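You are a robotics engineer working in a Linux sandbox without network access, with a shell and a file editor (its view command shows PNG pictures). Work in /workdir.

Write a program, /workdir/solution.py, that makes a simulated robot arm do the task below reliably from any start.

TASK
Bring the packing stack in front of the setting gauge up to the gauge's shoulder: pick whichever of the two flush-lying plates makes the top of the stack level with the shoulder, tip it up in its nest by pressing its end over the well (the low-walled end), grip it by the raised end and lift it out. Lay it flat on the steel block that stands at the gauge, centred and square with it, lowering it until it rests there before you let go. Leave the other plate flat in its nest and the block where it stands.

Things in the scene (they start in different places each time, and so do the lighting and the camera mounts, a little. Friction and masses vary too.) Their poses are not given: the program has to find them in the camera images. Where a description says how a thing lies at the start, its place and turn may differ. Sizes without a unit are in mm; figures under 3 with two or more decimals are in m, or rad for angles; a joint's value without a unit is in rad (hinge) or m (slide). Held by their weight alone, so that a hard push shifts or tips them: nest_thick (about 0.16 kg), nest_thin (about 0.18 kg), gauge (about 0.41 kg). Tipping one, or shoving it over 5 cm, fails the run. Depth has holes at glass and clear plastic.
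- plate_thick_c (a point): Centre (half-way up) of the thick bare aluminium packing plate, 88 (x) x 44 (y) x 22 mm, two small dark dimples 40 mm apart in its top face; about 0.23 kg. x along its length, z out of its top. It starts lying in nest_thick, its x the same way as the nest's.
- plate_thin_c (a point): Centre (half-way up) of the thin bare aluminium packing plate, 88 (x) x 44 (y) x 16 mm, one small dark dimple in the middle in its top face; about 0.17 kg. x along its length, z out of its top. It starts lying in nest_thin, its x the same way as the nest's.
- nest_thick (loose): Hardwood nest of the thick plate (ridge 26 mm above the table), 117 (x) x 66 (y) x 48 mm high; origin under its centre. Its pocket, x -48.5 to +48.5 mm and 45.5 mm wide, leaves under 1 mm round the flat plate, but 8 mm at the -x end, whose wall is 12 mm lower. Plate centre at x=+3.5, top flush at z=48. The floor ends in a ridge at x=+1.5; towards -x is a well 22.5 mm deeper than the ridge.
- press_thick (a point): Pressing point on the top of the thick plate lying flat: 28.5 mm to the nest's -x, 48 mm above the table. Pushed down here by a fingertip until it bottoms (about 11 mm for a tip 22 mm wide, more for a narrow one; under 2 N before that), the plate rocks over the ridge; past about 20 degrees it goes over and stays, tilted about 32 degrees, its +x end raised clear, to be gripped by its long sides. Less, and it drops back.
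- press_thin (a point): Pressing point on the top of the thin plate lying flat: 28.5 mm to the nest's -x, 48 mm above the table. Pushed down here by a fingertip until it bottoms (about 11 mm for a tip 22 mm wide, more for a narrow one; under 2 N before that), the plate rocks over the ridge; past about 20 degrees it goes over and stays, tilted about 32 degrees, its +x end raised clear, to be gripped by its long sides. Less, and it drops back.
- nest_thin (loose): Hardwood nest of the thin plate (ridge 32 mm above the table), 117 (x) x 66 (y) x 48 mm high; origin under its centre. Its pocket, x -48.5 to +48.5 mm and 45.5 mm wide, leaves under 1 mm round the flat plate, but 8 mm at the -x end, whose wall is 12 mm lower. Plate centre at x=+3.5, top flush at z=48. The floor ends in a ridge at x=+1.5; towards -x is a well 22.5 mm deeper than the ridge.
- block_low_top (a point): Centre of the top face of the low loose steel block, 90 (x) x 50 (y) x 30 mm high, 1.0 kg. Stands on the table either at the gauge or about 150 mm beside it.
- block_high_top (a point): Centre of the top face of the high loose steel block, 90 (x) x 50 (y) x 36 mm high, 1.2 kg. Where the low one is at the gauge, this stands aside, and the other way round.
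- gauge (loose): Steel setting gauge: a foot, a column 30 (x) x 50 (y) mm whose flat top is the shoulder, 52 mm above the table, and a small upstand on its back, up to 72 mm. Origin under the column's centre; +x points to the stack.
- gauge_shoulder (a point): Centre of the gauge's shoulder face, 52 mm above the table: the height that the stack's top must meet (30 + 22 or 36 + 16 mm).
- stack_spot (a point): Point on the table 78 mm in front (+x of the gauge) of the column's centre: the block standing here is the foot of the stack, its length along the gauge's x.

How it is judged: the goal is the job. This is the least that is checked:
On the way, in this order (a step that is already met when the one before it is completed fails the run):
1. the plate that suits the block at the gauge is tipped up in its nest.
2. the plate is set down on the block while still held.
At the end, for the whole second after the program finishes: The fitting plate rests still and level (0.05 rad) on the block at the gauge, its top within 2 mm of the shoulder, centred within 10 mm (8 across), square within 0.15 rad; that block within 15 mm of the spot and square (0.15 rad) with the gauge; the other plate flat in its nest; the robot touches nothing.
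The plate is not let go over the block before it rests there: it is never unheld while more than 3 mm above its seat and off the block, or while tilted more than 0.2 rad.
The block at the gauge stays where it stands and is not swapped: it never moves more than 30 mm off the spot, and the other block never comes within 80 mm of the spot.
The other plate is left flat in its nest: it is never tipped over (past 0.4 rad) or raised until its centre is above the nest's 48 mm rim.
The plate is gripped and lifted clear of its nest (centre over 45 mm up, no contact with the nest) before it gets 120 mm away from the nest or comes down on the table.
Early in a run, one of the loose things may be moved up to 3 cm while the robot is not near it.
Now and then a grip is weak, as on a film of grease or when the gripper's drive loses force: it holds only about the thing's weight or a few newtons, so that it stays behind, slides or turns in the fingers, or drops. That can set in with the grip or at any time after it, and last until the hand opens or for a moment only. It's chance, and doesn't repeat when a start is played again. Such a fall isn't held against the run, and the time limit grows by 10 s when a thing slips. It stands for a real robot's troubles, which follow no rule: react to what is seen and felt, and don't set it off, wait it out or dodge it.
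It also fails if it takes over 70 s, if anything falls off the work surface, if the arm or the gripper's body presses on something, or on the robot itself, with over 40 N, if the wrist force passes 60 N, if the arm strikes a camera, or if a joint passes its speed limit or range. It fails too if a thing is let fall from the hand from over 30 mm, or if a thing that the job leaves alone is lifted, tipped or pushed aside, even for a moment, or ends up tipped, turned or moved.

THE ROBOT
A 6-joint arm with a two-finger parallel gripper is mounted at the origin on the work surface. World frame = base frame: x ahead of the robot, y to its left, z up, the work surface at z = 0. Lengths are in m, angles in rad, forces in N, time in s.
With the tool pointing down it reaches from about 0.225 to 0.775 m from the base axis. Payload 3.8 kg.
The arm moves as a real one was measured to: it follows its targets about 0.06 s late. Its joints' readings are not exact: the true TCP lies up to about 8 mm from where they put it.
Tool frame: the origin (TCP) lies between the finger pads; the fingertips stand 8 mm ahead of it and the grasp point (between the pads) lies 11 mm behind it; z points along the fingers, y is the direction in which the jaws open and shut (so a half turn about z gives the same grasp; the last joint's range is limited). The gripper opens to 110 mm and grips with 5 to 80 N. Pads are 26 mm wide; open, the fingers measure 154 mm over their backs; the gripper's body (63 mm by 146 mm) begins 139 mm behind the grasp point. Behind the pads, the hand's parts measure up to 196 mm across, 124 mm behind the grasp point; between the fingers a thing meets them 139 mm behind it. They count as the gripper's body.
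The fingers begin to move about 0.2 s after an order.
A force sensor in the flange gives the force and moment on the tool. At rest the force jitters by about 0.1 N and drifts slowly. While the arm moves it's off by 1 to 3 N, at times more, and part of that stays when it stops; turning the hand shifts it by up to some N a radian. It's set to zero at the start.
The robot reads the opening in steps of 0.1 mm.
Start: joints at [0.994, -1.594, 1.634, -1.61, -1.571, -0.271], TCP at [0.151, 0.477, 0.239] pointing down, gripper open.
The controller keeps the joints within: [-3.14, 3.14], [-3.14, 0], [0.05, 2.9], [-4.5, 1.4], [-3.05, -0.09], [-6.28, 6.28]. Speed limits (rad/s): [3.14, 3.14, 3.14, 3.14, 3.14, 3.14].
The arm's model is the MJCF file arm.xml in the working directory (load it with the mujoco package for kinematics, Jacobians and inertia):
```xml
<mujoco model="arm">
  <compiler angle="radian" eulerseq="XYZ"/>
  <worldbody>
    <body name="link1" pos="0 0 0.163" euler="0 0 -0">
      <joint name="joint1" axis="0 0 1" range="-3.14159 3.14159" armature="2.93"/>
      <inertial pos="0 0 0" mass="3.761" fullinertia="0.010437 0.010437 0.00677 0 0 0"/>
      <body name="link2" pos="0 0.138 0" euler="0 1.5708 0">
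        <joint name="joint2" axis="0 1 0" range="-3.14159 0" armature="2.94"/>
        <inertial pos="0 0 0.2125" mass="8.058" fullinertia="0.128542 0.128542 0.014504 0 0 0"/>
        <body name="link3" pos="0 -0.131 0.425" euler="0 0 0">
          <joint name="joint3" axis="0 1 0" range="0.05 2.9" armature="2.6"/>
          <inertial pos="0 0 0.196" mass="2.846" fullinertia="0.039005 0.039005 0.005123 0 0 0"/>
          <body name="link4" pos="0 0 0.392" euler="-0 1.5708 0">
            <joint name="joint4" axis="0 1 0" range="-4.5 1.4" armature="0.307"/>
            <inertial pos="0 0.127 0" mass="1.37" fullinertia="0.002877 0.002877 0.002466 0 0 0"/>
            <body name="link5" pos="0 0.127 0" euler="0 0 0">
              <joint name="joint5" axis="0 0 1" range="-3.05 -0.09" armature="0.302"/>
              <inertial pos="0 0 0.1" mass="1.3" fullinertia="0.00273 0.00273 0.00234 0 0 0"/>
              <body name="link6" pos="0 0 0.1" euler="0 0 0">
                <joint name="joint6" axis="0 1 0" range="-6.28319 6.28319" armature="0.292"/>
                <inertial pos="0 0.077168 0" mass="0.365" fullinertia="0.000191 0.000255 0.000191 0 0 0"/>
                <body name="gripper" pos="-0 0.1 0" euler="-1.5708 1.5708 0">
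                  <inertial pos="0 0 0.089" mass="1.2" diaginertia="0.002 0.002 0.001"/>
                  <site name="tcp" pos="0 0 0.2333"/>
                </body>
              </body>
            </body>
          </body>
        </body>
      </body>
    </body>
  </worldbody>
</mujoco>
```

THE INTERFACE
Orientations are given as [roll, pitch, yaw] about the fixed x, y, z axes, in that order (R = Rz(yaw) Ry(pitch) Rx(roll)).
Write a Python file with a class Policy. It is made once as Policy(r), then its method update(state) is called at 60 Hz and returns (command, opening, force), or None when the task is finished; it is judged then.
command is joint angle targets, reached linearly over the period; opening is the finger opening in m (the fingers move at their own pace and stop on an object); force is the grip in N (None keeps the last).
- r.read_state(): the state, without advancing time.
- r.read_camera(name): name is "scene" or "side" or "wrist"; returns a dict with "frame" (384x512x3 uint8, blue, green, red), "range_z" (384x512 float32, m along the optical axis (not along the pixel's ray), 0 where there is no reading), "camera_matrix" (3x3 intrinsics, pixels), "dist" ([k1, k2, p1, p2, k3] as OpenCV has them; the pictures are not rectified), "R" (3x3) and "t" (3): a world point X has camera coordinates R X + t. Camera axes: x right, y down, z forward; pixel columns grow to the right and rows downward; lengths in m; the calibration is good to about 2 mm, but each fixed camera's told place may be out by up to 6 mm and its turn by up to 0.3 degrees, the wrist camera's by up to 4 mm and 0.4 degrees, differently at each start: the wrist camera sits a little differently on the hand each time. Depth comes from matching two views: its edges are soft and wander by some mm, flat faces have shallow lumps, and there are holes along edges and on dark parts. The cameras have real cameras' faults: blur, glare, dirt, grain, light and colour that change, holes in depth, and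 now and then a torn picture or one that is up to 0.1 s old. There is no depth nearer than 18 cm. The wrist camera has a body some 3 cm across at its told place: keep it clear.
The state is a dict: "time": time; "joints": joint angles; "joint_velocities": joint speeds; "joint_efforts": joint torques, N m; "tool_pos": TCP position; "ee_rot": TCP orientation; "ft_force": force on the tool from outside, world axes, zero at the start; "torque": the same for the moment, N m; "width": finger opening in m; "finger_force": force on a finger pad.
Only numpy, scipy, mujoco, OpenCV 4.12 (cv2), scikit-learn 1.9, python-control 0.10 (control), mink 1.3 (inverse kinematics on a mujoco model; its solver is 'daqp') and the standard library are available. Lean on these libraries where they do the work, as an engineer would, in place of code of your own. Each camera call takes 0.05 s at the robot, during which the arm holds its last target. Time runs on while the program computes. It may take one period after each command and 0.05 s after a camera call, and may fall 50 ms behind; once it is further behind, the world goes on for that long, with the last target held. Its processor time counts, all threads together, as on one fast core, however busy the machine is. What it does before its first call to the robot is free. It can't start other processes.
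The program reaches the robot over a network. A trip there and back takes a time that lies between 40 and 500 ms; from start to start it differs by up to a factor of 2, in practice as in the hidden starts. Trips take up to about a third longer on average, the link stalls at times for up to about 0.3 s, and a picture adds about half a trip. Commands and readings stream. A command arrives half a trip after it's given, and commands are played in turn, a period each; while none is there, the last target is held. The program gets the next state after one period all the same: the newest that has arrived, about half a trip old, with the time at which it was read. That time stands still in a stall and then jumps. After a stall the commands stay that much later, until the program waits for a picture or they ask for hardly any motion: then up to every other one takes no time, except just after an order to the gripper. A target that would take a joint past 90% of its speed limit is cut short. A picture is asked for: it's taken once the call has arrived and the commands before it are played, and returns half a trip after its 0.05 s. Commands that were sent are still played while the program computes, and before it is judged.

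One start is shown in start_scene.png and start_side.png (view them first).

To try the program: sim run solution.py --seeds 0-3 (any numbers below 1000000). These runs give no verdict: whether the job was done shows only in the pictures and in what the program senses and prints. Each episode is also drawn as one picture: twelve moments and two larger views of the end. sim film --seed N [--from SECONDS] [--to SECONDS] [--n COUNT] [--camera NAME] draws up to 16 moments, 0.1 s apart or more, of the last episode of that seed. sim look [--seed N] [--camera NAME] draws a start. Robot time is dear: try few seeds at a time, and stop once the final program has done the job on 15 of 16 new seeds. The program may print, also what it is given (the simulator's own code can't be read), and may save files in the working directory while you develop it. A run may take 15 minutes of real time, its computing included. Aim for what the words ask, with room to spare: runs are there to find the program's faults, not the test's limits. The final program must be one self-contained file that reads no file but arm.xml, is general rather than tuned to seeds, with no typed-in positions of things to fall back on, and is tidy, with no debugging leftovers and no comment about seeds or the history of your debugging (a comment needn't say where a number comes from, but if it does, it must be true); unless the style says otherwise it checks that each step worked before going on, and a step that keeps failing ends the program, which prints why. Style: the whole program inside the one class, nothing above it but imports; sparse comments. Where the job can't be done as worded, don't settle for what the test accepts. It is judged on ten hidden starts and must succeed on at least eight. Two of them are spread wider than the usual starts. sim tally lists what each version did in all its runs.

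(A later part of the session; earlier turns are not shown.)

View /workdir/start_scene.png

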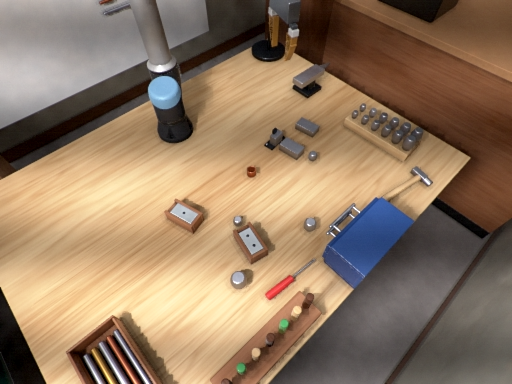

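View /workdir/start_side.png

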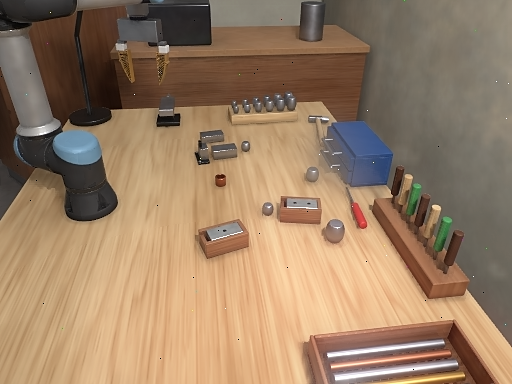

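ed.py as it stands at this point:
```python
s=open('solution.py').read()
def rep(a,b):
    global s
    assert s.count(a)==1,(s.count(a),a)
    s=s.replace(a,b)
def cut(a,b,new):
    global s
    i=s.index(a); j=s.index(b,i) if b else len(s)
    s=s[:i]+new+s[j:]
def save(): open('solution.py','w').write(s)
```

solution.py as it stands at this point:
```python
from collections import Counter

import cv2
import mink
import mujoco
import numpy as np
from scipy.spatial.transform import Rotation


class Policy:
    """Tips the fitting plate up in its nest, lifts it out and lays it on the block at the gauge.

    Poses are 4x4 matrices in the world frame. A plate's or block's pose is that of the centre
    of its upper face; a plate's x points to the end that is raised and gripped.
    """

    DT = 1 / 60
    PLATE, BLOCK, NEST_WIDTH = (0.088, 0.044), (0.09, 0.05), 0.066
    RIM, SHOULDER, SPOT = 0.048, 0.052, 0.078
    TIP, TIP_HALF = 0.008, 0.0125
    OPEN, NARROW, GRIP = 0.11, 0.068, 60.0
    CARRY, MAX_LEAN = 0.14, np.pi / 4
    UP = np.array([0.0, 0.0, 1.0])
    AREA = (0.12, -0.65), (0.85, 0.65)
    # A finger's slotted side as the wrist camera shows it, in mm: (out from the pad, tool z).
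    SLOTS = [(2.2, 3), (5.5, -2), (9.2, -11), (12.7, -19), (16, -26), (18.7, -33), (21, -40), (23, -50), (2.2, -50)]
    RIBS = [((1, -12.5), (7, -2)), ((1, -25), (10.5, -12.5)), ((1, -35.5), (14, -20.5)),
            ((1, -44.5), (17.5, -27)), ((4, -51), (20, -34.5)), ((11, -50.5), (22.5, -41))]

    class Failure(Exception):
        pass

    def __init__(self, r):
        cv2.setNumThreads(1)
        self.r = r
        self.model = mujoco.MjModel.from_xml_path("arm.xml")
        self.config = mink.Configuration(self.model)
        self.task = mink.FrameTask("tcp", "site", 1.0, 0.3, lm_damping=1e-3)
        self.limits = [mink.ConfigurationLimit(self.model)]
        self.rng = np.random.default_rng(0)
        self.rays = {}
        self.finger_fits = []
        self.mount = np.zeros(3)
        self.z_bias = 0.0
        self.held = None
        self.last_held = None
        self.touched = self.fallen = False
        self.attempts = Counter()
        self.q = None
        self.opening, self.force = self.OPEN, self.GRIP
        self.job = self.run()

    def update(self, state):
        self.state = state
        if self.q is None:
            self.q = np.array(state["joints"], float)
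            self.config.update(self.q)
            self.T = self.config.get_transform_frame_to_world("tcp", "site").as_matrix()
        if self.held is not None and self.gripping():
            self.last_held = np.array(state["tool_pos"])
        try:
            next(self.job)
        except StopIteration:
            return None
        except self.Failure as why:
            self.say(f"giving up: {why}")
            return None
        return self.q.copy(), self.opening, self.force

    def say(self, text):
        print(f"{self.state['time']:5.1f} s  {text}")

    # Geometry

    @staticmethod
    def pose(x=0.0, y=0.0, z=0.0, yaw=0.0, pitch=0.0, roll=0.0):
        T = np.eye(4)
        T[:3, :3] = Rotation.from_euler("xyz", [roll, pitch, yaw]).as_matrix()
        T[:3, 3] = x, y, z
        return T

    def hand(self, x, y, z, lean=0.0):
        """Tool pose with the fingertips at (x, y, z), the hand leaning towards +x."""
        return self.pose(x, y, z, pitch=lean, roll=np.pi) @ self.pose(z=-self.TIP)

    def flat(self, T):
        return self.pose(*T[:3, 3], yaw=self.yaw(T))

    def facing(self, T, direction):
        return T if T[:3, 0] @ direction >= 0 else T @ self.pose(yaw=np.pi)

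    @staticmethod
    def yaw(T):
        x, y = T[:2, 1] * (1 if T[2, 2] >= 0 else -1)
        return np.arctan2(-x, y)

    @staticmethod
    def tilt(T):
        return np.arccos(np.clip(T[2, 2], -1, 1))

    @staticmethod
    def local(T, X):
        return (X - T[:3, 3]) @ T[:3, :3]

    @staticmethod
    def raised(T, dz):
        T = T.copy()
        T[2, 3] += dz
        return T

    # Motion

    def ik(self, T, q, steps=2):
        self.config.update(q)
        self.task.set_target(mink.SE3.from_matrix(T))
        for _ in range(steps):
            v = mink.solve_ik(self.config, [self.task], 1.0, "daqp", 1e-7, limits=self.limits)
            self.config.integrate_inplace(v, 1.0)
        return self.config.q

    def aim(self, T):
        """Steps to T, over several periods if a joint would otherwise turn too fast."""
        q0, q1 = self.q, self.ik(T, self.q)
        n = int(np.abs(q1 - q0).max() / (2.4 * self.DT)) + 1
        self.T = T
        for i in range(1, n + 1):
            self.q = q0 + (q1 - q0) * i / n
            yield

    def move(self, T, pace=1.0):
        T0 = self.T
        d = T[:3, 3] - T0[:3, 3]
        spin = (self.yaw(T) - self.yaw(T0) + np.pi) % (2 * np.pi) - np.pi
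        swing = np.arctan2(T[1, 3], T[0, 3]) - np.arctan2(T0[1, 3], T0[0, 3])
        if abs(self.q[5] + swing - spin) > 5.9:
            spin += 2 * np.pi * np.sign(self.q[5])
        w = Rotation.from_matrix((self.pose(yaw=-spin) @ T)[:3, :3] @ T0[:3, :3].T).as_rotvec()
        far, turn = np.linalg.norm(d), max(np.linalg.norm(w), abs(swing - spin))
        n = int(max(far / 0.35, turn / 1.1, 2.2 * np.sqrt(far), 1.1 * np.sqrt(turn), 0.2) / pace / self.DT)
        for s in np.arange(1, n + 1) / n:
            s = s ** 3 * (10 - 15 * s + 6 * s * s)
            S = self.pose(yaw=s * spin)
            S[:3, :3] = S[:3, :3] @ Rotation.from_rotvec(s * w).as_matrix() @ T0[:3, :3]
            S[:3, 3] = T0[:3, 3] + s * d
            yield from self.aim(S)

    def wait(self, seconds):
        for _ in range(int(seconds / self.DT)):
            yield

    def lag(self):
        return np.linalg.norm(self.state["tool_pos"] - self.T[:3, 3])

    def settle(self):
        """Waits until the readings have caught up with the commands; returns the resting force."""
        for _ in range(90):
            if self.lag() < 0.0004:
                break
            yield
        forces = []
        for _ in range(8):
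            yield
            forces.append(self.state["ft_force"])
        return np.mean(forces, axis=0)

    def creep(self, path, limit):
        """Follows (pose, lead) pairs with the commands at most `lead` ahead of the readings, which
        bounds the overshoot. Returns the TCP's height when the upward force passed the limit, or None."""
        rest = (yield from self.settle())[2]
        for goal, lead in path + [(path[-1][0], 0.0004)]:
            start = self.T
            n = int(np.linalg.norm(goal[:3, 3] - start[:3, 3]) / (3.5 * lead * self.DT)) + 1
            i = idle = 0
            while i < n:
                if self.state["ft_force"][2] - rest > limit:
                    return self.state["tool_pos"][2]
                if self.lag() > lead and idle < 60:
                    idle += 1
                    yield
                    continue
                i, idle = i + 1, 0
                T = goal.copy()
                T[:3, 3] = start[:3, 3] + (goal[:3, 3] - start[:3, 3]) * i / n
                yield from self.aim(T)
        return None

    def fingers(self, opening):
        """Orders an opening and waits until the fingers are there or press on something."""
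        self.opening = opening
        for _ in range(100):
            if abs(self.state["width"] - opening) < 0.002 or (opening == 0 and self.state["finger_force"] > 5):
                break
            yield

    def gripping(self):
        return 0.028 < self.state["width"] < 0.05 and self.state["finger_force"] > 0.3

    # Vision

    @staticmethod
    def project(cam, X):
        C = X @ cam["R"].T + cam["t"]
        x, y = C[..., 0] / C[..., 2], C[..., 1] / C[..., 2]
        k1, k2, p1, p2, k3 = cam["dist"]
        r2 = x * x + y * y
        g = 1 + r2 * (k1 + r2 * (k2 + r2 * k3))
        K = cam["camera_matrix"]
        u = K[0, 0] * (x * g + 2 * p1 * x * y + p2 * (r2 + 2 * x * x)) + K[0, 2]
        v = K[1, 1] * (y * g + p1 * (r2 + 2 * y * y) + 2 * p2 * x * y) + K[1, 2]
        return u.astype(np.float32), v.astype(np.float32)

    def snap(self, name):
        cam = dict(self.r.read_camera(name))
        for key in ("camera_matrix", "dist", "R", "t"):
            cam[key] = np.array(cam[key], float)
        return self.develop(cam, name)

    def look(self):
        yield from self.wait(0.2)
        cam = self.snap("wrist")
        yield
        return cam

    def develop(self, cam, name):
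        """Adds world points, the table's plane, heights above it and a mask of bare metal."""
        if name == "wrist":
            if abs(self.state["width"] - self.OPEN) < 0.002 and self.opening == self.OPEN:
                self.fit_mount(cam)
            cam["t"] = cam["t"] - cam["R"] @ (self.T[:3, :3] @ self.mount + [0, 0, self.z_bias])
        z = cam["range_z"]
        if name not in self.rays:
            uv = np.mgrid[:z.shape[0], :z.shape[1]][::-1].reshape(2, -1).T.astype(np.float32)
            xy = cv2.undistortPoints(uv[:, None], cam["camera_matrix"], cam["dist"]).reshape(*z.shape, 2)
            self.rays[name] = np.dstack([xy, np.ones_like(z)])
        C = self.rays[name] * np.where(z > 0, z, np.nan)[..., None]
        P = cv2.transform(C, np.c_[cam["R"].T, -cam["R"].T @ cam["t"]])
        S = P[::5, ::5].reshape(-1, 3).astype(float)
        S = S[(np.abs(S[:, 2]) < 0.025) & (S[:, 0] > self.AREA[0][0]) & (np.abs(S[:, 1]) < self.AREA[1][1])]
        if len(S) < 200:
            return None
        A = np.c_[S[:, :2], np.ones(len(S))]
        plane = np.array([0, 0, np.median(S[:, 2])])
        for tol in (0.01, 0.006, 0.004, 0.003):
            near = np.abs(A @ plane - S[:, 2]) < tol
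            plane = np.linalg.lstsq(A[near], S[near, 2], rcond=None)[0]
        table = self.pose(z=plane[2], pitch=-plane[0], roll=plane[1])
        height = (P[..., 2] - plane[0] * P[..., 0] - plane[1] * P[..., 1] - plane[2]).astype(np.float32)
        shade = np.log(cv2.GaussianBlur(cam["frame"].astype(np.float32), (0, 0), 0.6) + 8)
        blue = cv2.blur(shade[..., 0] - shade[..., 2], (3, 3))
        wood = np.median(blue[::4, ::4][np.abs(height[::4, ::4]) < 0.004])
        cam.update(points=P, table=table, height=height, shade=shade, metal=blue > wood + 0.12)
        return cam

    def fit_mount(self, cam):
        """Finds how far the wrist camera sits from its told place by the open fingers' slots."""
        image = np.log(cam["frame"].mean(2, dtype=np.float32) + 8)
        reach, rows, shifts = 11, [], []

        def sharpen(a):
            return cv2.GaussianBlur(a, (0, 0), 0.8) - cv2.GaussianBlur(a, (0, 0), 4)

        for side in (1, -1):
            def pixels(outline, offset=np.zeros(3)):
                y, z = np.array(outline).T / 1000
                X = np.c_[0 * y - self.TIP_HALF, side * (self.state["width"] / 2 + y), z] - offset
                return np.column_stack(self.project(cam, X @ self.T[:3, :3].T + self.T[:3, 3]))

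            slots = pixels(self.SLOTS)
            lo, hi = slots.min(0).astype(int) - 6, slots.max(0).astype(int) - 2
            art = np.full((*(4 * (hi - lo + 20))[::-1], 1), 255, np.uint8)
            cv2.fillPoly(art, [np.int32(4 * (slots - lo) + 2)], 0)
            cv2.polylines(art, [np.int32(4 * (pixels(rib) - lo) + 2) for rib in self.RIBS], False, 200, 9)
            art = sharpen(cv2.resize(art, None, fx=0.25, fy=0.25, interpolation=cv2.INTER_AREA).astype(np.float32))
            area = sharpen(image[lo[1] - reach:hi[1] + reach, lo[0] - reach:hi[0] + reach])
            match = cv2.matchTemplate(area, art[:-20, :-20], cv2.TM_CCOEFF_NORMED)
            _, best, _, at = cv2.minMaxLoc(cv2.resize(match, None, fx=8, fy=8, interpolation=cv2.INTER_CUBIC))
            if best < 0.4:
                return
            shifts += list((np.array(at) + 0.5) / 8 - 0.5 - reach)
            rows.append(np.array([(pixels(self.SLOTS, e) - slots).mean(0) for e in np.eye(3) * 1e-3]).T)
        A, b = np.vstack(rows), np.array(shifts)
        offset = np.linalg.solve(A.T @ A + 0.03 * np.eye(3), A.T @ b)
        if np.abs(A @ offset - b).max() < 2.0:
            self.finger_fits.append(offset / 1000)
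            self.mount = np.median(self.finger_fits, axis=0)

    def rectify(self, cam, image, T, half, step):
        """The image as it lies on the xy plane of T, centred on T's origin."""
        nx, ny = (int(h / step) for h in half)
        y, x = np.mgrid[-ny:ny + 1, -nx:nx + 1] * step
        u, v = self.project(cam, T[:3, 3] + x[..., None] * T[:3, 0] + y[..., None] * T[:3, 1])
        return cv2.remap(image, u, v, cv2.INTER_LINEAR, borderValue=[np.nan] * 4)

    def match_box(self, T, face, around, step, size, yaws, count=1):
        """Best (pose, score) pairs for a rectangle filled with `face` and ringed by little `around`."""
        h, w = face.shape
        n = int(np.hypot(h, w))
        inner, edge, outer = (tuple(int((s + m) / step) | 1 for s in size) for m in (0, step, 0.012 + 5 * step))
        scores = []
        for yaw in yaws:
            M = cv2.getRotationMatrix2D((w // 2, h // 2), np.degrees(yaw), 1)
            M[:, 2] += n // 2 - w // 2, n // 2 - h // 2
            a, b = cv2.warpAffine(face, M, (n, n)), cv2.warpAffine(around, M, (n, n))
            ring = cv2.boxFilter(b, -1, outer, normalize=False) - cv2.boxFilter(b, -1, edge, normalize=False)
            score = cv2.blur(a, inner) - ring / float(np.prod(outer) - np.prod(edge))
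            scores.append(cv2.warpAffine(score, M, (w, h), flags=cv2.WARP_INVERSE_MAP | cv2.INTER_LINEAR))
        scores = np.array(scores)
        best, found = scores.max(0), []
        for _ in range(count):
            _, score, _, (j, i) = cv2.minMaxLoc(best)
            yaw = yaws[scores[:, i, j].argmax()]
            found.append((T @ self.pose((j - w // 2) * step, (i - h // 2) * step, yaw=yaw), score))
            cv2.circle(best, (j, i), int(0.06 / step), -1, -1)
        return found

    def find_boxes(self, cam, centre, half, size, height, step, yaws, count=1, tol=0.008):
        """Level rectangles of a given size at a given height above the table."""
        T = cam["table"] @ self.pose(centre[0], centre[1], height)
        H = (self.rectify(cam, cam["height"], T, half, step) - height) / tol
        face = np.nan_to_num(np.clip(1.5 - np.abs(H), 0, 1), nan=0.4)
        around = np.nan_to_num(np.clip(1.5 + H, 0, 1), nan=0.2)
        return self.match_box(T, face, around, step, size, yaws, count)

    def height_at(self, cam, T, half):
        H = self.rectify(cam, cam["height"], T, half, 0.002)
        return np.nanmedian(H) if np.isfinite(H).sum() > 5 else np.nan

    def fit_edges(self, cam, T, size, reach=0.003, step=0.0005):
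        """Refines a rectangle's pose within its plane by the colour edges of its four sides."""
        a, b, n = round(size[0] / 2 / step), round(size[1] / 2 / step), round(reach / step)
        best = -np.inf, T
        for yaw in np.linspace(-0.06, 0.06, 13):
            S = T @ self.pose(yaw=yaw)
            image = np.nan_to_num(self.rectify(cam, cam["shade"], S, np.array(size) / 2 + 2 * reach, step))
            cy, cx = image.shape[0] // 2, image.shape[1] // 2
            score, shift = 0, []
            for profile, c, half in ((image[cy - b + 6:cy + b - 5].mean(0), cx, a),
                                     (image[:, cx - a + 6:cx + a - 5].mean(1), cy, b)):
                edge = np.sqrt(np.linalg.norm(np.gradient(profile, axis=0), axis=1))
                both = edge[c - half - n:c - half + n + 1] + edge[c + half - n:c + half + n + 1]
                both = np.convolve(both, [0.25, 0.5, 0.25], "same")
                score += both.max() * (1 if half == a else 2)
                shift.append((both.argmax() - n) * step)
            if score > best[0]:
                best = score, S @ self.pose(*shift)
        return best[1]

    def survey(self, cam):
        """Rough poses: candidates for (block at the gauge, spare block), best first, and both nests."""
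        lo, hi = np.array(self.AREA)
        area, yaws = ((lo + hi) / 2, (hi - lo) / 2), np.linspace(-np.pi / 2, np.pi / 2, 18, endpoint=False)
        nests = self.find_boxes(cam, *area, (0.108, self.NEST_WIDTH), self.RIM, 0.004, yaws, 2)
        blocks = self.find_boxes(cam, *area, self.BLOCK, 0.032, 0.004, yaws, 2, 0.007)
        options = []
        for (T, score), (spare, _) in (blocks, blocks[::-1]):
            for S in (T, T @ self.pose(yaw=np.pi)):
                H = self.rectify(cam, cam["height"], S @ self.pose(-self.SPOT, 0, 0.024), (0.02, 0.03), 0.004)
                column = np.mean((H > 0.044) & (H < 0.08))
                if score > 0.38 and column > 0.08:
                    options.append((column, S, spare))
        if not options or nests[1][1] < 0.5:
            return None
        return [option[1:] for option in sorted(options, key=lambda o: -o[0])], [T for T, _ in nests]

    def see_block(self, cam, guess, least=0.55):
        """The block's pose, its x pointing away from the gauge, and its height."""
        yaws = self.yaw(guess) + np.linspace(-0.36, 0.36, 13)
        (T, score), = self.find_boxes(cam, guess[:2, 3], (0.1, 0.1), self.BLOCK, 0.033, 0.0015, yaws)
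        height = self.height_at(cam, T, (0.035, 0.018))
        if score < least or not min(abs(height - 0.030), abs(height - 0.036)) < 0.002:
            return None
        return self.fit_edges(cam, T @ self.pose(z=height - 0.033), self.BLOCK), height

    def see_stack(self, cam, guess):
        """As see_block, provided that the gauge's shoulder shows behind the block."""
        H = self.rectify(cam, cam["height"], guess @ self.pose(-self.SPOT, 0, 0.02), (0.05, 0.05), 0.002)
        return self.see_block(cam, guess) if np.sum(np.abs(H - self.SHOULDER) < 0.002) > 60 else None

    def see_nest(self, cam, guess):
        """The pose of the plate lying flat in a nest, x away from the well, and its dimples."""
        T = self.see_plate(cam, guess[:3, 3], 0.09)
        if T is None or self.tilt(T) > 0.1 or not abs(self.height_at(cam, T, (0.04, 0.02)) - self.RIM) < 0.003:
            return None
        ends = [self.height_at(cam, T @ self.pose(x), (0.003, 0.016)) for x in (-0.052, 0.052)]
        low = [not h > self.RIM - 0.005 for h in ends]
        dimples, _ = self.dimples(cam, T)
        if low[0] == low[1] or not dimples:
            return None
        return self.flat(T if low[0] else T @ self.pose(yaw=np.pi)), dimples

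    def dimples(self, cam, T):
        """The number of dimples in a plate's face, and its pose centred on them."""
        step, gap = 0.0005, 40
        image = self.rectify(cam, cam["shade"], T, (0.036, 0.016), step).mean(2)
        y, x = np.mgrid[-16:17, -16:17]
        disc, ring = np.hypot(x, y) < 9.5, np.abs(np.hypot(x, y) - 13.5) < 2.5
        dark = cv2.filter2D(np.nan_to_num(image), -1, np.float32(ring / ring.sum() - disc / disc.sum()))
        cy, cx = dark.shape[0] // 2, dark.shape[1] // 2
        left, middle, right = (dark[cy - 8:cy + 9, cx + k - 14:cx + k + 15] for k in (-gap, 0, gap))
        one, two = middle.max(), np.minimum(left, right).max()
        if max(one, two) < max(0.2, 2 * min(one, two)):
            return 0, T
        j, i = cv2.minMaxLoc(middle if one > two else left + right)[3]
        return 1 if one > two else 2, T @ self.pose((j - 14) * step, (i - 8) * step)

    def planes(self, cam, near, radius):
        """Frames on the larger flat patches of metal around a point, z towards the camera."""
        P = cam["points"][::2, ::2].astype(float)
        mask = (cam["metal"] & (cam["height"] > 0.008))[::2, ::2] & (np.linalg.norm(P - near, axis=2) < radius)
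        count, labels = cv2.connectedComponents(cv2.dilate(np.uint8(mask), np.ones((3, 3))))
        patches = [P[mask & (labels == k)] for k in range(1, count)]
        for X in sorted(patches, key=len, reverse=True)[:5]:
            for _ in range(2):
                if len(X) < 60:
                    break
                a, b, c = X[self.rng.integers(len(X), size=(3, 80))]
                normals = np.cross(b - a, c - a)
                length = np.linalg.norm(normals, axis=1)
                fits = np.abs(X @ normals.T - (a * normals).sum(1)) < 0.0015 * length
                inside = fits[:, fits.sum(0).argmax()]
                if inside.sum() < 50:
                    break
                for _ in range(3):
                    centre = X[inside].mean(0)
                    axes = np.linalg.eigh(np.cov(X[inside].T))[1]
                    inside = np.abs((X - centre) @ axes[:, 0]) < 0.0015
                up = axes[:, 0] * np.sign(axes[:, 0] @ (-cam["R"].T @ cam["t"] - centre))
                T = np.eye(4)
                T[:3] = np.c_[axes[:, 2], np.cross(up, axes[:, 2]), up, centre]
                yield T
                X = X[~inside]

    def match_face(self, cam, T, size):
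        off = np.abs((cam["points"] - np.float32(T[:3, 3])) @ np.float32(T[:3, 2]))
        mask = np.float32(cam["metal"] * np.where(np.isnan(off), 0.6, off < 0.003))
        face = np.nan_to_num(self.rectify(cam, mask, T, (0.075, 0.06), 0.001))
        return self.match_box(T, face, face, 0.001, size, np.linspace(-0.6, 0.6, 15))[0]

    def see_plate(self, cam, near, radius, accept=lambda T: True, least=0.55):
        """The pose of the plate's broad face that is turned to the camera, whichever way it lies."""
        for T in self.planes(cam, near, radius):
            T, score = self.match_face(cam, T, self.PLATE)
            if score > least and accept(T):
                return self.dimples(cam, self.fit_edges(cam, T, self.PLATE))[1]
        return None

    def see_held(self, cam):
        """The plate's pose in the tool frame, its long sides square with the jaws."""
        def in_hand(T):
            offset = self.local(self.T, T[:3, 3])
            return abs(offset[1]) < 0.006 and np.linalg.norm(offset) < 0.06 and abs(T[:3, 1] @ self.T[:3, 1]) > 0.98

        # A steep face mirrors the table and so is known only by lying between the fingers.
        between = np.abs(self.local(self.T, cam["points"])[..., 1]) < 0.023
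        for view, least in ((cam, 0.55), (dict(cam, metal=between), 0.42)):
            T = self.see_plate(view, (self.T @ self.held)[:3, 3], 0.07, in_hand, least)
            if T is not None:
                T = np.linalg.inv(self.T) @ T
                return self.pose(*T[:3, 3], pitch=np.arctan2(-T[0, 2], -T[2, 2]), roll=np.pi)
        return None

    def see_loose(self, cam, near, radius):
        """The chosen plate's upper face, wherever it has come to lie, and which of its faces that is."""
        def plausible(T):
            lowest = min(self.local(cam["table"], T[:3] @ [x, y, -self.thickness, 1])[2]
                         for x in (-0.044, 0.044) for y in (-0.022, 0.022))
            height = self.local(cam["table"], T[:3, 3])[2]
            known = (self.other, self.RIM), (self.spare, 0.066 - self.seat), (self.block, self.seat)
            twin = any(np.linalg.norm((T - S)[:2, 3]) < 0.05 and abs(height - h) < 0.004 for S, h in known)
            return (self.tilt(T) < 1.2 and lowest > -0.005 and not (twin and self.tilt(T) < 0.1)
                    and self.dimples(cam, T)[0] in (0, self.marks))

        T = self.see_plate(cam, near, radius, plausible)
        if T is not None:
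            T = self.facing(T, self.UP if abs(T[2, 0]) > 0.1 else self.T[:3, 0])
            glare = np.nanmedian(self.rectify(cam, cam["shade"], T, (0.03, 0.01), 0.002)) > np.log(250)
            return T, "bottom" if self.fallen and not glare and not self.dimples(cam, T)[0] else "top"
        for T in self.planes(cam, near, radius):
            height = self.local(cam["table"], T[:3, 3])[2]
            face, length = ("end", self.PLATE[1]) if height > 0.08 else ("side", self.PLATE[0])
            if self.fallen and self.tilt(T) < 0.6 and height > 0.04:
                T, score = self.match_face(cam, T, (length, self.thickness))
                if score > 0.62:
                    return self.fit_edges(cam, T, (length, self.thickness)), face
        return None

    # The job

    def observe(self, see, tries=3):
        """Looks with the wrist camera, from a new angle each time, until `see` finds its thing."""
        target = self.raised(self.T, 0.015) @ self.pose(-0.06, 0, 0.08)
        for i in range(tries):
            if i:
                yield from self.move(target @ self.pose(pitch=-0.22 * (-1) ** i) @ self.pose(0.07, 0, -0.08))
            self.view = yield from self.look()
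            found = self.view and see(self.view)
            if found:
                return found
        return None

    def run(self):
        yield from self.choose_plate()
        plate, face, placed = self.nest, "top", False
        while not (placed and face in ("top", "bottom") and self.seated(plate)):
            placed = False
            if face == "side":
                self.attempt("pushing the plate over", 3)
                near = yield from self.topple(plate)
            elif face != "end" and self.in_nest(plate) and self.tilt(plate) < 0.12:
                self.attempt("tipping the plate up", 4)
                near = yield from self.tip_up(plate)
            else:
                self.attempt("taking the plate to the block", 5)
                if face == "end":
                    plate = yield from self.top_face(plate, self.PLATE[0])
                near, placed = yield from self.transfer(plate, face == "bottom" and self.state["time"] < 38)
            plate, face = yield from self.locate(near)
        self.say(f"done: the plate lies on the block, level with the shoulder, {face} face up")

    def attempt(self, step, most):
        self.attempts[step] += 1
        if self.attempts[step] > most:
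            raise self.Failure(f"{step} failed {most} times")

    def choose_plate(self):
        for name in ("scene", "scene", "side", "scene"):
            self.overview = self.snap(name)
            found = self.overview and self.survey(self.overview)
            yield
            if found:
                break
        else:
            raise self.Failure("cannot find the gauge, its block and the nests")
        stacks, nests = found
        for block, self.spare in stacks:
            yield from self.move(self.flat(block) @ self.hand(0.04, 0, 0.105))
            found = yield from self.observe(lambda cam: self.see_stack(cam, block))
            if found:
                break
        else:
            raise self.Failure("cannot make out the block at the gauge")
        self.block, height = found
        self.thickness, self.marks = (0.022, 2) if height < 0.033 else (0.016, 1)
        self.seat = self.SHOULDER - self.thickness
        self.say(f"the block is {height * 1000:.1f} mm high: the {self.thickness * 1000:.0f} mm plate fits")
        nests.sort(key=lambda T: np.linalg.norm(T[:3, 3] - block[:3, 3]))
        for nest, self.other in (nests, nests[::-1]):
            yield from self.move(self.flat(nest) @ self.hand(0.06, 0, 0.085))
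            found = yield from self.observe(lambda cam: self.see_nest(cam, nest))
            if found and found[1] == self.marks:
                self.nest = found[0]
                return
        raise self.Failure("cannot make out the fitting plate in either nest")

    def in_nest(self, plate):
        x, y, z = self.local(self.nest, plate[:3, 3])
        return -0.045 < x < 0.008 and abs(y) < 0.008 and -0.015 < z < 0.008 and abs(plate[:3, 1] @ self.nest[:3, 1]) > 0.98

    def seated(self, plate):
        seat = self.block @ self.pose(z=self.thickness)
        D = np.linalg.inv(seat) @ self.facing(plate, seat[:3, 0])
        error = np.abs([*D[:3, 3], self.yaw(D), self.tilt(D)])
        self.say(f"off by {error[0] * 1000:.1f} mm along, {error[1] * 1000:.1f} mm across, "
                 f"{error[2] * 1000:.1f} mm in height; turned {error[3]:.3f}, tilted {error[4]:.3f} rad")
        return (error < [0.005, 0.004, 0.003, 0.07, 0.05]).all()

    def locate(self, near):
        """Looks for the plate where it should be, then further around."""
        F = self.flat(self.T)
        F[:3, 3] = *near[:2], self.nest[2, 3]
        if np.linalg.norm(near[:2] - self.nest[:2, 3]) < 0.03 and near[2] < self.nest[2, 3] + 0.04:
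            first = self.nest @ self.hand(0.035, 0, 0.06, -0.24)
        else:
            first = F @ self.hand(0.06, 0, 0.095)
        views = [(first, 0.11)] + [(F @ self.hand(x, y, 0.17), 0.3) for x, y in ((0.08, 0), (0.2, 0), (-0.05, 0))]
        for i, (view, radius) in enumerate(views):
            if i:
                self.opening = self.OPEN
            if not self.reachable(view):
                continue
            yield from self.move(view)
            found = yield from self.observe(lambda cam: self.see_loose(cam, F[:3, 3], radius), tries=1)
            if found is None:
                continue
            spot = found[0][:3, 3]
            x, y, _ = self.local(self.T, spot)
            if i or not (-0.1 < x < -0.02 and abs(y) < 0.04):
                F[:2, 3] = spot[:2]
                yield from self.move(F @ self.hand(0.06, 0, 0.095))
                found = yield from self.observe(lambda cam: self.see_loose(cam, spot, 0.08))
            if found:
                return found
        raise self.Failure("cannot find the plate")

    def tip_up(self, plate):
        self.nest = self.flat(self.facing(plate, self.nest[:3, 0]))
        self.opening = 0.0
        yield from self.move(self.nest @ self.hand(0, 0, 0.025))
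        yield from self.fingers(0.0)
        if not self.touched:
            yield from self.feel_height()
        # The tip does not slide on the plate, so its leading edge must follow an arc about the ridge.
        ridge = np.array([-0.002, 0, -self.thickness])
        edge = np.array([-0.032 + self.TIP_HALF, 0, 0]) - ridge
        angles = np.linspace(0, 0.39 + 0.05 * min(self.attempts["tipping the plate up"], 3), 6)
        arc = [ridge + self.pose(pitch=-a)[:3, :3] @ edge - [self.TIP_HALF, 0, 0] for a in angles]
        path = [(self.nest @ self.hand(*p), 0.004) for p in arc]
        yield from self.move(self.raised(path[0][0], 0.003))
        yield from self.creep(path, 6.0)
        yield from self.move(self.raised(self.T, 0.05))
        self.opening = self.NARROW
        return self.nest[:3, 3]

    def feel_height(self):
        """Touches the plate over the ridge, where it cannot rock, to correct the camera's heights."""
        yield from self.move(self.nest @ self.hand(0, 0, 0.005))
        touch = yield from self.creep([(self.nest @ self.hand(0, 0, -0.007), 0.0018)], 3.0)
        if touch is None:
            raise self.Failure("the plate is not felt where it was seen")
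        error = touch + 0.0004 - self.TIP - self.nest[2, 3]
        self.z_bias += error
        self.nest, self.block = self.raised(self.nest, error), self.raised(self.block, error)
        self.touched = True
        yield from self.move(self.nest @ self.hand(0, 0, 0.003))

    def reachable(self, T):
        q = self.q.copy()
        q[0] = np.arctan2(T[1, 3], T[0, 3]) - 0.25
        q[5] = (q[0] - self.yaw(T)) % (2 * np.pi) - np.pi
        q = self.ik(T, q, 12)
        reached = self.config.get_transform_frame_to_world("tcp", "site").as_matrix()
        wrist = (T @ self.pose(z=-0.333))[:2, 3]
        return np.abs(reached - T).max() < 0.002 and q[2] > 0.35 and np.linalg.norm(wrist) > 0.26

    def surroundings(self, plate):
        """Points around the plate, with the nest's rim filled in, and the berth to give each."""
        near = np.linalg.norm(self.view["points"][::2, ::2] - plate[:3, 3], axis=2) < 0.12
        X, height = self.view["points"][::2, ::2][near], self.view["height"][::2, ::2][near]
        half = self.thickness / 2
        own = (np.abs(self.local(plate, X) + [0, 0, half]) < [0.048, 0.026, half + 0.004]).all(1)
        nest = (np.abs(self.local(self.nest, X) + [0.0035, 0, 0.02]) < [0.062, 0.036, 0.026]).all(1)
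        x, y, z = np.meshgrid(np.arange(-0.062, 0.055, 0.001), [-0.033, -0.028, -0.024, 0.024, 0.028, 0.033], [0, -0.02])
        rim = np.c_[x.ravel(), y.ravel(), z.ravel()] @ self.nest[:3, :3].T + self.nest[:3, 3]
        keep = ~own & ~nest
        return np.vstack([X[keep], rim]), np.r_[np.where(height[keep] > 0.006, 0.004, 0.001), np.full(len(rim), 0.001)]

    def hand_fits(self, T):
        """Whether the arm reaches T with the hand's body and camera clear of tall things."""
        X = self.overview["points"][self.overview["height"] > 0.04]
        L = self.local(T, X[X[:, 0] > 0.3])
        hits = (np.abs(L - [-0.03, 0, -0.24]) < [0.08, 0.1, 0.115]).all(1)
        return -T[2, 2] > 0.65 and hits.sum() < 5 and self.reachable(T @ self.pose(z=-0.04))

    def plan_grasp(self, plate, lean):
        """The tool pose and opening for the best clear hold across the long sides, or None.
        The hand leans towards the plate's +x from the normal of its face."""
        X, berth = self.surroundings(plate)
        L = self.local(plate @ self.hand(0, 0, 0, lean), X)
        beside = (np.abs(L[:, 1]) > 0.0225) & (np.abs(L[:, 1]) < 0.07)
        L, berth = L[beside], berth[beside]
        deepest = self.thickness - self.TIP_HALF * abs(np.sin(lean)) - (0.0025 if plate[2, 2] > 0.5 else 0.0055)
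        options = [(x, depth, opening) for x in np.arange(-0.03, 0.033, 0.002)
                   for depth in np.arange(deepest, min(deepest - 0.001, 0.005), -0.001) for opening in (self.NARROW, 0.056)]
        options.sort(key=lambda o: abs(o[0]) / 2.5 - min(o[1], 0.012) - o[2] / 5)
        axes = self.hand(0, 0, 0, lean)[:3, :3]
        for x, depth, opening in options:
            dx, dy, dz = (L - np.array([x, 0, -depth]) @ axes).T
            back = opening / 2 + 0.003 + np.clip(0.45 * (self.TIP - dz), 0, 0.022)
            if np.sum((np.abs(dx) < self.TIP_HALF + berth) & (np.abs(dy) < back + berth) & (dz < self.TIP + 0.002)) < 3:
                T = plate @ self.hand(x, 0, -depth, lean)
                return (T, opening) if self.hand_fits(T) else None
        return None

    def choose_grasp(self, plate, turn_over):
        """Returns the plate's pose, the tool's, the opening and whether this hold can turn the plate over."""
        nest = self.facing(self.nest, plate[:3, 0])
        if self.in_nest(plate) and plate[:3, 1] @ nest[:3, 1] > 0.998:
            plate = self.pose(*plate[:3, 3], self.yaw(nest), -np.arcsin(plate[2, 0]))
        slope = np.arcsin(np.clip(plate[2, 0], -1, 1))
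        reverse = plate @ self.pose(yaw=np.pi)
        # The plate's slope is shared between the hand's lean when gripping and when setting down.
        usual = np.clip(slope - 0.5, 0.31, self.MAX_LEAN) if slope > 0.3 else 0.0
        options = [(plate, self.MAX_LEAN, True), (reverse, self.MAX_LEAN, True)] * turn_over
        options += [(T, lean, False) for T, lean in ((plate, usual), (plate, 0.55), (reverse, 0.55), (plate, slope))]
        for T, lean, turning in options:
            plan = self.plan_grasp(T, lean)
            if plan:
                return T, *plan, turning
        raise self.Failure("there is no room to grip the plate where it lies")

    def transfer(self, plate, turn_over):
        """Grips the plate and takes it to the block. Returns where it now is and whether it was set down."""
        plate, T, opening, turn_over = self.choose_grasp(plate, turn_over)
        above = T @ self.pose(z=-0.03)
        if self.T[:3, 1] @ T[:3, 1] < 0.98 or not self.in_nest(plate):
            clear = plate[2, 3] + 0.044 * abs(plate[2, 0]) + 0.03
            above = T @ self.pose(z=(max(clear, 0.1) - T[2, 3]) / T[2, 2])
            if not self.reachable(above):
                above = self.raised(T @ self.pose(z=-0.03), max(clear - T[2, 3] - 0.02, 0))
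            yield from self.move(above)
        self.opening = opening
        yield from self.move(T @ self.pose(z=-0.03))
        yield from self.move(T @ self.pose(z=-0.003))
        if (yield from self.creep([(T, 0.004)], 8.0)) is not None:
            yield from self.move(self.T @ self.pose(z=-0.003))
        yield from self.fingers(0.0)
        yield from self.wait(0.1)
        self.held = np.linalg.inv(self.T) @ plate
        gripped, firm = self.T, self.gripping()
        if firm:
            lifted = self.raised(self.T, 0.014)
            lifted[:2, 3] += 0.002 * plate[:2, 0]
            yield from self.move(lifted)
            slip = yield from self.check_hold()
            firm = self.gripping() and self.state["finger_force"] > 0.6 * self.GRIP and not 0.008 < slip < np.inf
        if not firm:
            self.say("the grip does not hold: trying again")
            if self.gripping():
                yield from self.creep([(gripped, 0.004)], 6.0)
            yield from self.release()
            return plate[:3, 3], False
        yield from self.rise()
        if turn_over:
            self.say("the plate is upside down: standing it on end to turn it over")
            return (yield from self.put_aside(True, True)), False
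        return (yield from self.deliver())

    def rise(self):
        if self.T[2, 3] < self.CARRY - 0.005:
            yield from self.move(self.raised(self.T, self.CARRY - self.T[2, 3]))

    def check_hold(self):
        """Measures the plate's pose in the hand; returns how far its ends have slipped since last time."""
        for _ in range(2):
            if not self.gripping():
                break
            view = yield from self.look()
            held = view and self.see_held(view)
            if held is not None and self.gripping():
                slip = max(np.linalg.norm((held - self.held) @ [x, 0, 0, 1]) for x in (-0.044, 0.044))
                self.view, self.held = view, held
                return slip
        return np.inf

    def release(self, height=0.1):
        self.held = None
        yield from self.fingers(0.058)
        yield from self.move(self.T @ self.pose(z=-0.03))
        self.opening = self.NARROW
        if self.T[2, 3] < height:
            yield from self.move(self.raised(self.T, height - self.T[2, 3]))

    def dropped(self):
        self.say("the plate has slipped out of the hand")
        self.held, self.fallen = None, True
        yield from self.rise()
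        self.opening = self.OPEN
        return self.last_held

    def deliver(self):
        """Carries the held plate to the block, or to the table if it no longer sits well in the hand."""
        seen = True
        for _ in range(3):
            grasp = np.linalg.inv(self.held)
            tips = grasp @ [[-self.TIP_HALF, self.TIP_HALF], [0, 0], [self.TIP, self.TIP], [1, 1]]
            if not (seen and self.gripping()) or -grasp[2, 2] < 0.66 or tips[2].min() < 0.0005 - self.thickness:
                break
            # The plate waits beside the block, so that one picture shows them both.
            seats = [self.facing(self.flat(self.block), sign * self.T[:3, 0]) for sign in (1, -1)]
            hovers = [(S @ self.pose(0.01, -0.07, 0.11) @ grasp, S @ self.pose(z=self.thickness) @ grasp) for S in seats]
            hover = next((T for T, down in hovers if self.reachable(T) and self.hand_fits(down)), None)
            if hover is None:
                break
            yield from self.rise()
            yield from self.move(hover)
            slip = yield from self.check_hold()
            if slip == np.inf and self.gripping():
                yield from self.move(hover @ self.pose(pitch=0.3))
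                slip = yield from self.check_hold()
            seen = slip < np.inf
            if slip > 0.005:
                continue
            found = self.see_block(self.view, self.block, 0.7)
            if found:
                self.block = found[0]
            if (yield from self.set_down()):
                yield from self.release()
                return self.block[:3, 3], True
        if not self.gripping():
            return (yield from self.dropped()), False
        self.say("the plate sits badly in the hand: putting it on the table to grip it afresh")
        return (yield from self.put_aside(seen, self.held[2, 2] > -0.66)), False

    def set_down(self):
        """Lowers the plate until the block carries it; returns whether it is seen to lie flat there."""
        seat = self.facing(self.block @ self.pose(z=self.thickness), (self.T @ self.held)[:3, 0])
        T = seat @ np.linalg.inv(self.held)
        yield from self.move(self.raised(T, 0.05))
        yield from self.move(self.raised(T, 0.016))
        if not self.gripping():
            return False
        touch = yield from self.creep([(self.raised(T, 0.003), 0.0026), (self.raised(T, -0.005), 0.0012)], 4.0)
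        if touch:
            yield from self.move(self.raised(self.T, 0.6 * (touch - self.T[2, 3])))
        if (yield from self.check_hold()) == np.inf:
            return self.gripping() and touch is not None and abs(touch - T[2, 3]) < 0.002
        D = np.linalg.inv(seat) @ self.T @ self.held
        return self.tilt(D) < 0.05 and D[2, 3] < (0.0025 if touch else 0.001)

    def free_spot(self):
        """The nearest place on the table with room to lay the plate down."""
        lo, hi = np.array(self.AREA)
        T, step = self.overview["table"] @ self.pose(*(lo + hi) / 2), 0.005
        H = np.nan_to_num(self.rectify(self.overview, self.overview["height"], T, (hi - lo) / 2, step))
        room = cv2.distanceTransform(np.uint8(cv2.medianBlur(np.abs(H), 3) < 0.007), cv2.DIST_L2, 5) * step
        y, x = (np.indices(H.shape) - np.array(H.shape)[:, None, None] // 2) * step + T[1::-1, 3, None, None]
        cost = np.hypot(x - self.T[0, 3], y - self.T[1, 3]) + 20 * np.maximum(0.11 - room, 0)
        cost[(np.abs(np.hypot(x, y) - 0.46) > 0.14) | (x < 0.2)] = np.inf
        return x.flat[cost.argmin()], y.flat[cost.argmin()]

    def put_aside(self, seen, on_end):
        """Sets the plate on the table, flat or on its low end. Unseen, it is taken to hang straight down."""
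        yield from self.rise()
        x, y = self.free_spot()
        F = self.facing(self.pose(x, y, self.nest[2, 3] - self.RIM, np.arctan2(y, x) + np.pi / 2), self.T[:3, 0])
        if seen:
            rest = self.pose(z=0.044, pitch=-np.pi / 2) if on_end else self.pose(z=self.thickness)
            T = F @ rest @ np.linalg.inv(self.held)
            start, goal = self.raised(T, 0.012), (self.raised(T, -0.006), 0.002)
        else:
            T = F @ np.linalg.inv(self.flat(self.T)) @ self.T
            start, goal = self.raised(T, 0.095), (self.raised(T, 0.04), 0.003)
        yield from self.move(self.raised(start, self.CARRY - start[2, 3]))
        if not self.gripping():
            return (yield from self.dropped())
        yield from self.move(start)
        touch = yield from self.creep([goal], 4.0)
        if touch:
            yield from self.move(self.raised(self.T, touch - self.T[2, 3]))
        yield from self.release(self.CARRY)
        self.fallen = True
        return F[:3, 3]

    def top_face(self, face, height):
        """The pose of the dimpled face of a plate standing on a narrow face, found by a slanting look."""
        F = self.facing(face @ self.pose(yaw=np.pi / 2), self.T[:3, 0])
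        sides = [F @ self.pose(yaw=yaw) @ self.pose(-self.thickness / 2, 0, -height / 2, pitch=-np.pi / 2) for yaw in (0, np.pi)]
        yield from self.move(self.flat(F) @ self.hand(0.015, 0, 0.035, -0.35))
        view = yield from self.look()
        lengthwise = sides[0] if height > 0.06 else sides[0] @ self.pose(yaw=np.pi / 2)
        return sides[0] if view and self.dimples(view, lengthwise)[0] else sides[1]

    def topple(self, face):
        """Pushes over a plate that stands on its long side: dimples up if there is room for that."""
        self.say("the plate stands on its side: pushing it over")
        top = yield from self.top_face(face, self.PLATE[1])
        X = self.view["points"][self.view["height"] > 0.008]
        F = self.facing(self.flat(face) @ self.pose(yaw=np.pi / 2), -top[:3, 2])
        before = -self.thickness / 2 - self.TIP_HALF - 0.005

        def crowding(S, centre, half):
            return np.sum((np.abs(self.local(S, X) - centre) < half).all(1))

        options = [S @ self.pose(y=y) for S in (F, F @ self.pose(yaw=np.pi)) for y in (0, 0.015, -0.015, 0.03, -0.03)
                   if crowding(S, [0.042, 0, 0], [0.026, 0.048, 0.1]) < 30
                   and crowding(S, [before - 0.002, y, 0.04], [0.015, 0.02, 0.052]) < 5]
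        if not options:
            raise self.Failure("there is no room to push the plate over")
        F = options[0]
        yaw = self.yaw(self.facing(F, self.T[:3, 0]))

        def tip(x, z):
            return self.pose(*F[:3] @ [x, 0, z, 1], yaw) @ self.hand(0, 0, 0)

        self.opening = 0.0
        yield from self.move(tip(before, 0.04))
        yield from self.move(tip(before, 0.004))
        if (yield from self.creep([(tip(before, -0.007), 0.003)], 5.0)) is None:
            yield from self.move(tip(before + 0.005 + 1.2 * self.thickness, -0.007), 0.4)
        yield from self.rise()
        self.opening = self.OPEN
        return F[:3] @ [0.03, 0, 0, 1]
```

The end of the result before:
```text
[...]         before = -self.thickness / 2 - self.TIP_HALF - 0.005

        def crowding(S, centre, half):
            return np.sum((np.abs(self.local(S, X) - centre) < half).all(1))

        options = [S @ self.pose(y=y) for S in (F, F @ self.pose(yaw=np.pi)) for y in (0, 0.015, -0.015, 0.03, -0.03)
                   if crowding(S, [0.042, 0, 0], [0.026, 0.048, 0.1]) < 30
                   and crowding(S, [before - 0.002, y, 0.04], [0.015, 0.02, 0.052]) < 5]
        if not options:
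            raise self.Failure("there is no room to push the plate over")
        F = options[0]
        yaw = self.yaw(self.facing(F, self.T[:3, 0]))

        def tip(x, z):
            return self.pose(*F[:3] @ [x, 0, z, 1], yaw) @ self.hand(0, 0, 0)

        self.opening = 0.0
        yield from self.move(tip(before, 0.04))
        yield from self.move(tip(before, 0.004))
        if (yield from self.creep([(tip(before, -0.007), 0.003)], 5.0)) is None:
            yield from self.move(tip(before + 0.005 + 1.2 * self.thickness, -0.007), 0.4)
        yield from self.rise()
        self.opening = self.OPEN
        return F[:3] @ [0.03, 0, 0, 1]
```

```bash
cd /workdir; python - <<'E'
from ed import *
rep('''            ((1, -44.5), (17.5, -27)), ((4, -51), (20, -34.5)), ((11, -50.5), (22.5, -41))]
''','''            ((1, -44.5), (17.5, -27)), ((4, -51), (20, -34.5)), ((11, -50.5), (22.5, -41))]
    SLOT_BIAS = np.array([0.0, 0.75, 0.0])
''')
rep("self.finger_fits.append(offset / 1000)","self.finger_fits.append((offset + self.SLOT_BIAS) / 1000)")
rep('''        self.opening, self.force = self.OPEN, self.GRIP
''','''        self.opening = self.OPEN
''')
rep("self.opening, self.force\n","self.opening, self.GRIP\n")
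rep("self.touched = self.fallen = False","self.touched = self.fallen = self.slackened = False")
rep('''        if self.held is not None and self.gripping():
            self.last_held = np.array(state["tool_pos"])
''','''        if self.held is not None:
            self.slackened |= state["finger_force"] < 0.6 * self.GRIP
            if self.gripping():
                self.last_held = np.array(state["tool_pos"])
''')
rep('''            offset = self.local(self.T, T[:3, 3])
            return abs(offset[1]) < 0.006 and np.linalg.norm(offset) < 0.06 and abs(T[:3, 1] @ self.T[:3, 1]) > 0.98
''','''            x, y, z = self.local(T, self.T[:3] @ [0, 0, self.TIP, 1])
            return abs(x) < 0.05 and abs(y) < 0.006 and -0.035 < z < 0.01 and abs(T[:3, 1] @ self.T[:3, 1]) > 0.98
''')
rep('''                self.view, self.held = view, held
''','''                self.view, self.held, self.slackened = view, held, False
''')
rep('''        yield from self.move(self.raised(T, 0.05))
        yield from self.move(self.raised(T, 0.016))
''','''        yield from self.move(self.raised(T, 0.075))
        yield from self.settle()
        if self.slackened:
            return False
        yield from self.move(self.raised(T, 0.016), 0.7)
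''')
rep('''        plate, T, opening, turn_over = self.choose_grasp''','''        plate, T, self.opening, turn_over = self.choose_grasp''')
rep('''        self.opening = opening
        yield from self.move(T @''','''        yield from self.move(T @''')
rep('''        above = T @ self.pose(z=-0.03)
        if self.T''','''        if self.T''')
rep('''            seen = slip < np.inf
            if slip > 0.005:
                continue
''','''            seen = slip < np.inf
            if slip > 0.005:
                continue
''')
rep('''            if not (seen and self.gripping()) or -grasp[2, 2] < 0.66 or tips[2].min() < 0.0005 - self.thickness:
                break''','''            if not (seen and self.gripping()) or -grasp[2, 2] < 0.66 or tips[2].min() < 0.0005 - self.thickness:
                break
            if attempt > 1 and self.slackened:
                break''')
rep('''        seen = True
        for _ in range(3):''','''        seen = True
        for attempt in range(3):''')
rep('''            if attempt > 1 and self.slackened:
                break
''','')
rep("for attempt in range(3):","for _ in range(3):")
save()
E
cat >> tail.py <<'E'
    def feel_height(s):
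        yield from super().feel_height(); s.say(f"  zbias {s.z_bias*1000:.1f} fits {len(s.finger_fits)} mount {s.mount*1000}")
E
. mk.sh; mk A "near>0.08" 0.0436 0.6 0.3;  mk F "nb<0.065 and s.T[2,3]<0.15" 0.0 0.5 99
sim run dev_A.py --seeds 19,21,22,23 || true; sim run dev_F.py --seeds 24
```

```text
seed 19: ran (56.83 s, 0.26 s of it while the program computed)
  peaks (forces smoothed over 0.04 s; joint_speed as a share of its limit): {'wrist_N': 40.69, 'joint_speed': 0.65}
  printed:
    tag cfaf
      3.7 s  the block is 29.9 mm high: the 22 mm plate fits
      9.8 s    zbias 0.5 fits 3 mount [ 0.347 -0.374  0.905]
     13.7 s    found top [ 0.541 -0.314  0.05 ] tilt 0.55
     17.2 s    slip 1.2 w 40.8 f 60
     18.2 s  INJECT
     19.2 s    slip inf w 50.0 f 0
     19.2 s  the plate has slipped out of the hand
     23.3 s    found bottom [0.557 0.058 0.027] tilt 0.00
     27.7 s    slip 2.1 w 41.3 f 60
     28.5 s  the plate is upside down: standing it on end to turn it over
     36.1 s    found end [ 0.397 -0.069  0.092] tilt 0.01
     43.3 s    slip 1.8 w 41.2 f 60
     46.6 s    slip 0.5 w 41.2 f 60
     52.5 s    slip 1.1 w 41.2 f 60
     55.3 s    found top [0.548 0.163 0.057] tilt 0.01
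     55.3 s  off by 1.0 mm along, 0.9 mm across, 0.3 mm in height; turned 0.001, tilted 0.003 rad
     55.3 s  done: the plate lies on the block, level with the shoulder, top face up
seed 21: ran (41.7 s, 0.32 s of it while the program computed)
  peaks (forces smoothed over 0.04 s; joint_speed as a share of its limit): {'wrist_N': 11.01, 'joint_speed': 0.65}
  printed:
    tag 83b9
      3.7 s  the block is 36.1 mm high: the 16 mm plate fits
     10.0 s    zbias 1.0 fits 3 mount [1.614 1.339 1.116]
     13.8 s    found top [ 0.58  -0.37   0.051] tilt 0.56
     17.1 s    slip 0.9 w 40.8 f 60
     18.1 s  INJECT
     19.2 s    slip inf w 50.0 f 0
     19.2 s  the plate has slipped out of the hand
     21.9 s    found end [ 0.674 -0.082  0.091] tilt 0.25
     27.0 s    slip 2.0 w 39.4 f 60
     31.4 s    slip 1.1 w 39.3 f 60
     37.0 s    slip 1.0 w 39.4 f 60
     40.1 s    found top [0.606 0.153 0.057] tilt 0.01
     40.1 s  off by 0.8 mm along, 0.3 mm across, 0.7 mm in height; turned 0.002, tilted 0.014 rad
     40.1 s  done: the plate lies on the block, level with the shoulder, top face up
seed 22: ran (46.43 s, 0.42 s of it while the program computed)
  peaks (forces smoothed over 0.04 s; joint_speed as a share of its limit): {'wrist_N': 15.87, 'joint_speed': 0.65}
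  printed:
    tag 556a
      4.1 s  the block is 36.0 mm high: the 16 mm plate fits
      9.4 s    zbias 1.4 fits 2 mount [-0.428  2.284 -0.476]
     13.8 s    found top [0.563 0.006 0.051] tilt 0.56
     17.6 s    slip 0.8 w 40.8 f 60
     18.7 s  INJECT
     19.9 s    slip inf w 49.9 f 0
     19.9 s  the plate has slipped out of the hand
     21.3 s    found bottom [0.591 0.115 0.02 ] tilt 0.01
     25.8 s    slip inf w 0.5 f 0
     25.8 s  the grip does not hold: trying again
     28.9 s    found bottom [0.591 0.114 0.02 ] tilt 0.01
     33.4 s    slip 1.7 w 38.3 f 60
     35.4 s    slip 1.9 w 38.3 f 60
     42.1 s    slip 2.2 w 38.4 f 60
     44.8 s    found bottom [0.539 0.158 0.057] tilt 0.01
     44.8 s  off by 1.4 mm along, 0.1 mm across, 0.1 mm in height; turned 0.018, tilted 0.004 rad
     44.8 s  done: the plate lies on the block, level with the shoulder, bottom face up
seed 23: ran (39.45 s, 0.37 s of it while the program computed)
  peaks (forces smoothed over 0.04 s; joint_speed as a share of its limit): {'wrist_N': 25.09, 'joint_speed': 0.66}
  printed:
    tag a5ac
      3.8 s  the block is 30.0 mm high: the 22 mm plate fits
      9.0 s    zbias 0.9 fits 2 mount [-0.401  2.049  4.075]
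     13.7 s    found top [0.504 0.067 0.05 ] tilt 0.56
     17.5 s    slip 0.9 w 41.0 f 60
     18.8 s  INJECT
     19.7 s    slip inf w 49.5 f 0
     19.7 s  the plate has slipped out of the hand
     21.2 s    found top [0.514 0.156 0.026] tilt 0.02
     25.9 s    slip 1.3 w 40.3 f 60
     27.8 s    slip 0.3 w 40.3 f 60
     34.9 s    slip 4.6 w 40.3 f 60
     37.8 s    found top [0.458 0.218 0.056] tilt 0.01
     37.8 s  off by 1.9 mm along, 1.1 mm across, 0.8 mm in height; turned 0.004, tilted 0.007 rad
     37.8 s  done: the plate lies on the block, level with the shoulder, top face up
seed 19 drawn, picture: /workdir/pics/film_46_19.png
seed 21 drawn, picture: /workdir/pics/film_46_21.png
seed 22 drawn, picture: /workdir/pics/film_46_22.png
seed 23 drawn, picture: /workdir/pics/film_46_23.png
4 run
seed 24: ran (42.81 s, 0.19 s of it while the program computed)
  peaks (forces smoothed over 0.04 s; joint_speed as a share of its limit): {'wrist_N': 18.23, 'joint_speed': 0.67}
  printed:
    tag 24a4
      3.4 s  the block is 30.2 mm high: the 22 mm plate fits
      7.9 s    zbias 0.9 fits 2 mount [ 3.855 -1.686 -0.811]
     11.9 s    found top [ 0.571 -0.045  0.05 ] tilt 0.55
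     15.2 s    slip 0.7 w 41.0 f 60
     17.3 s    slip 0.2 w 41.0 f 60
     17.6 s  INJECT
     19.2 s    slip inf w 0.5 f 0
     19.2 s  the plate has slipped out of the hand
     21.7 s    found top [0.541 0.108 0.04 ] tilt 0.34
     26.8 s    slip 2.5 w 39.6 f 60
     33.1 s    slip 0.4 w 39.6 f 60
     38.8 s    slip 1.0 w 39.7 f 60
     41.3 s    found top [0.468 0.178 0.057] tilt 0.01
     41.3 s  off by 0.2 mm along, 1.1 mm across, 1.0 mm in height; turned 0.003, tilted 0.010 rad
     41.3 s  done: the plate lies on the block, level with the shoulder, top face up
seed 24 drawn, picture: /workdir/pics/film_47_24.png
1 run
```

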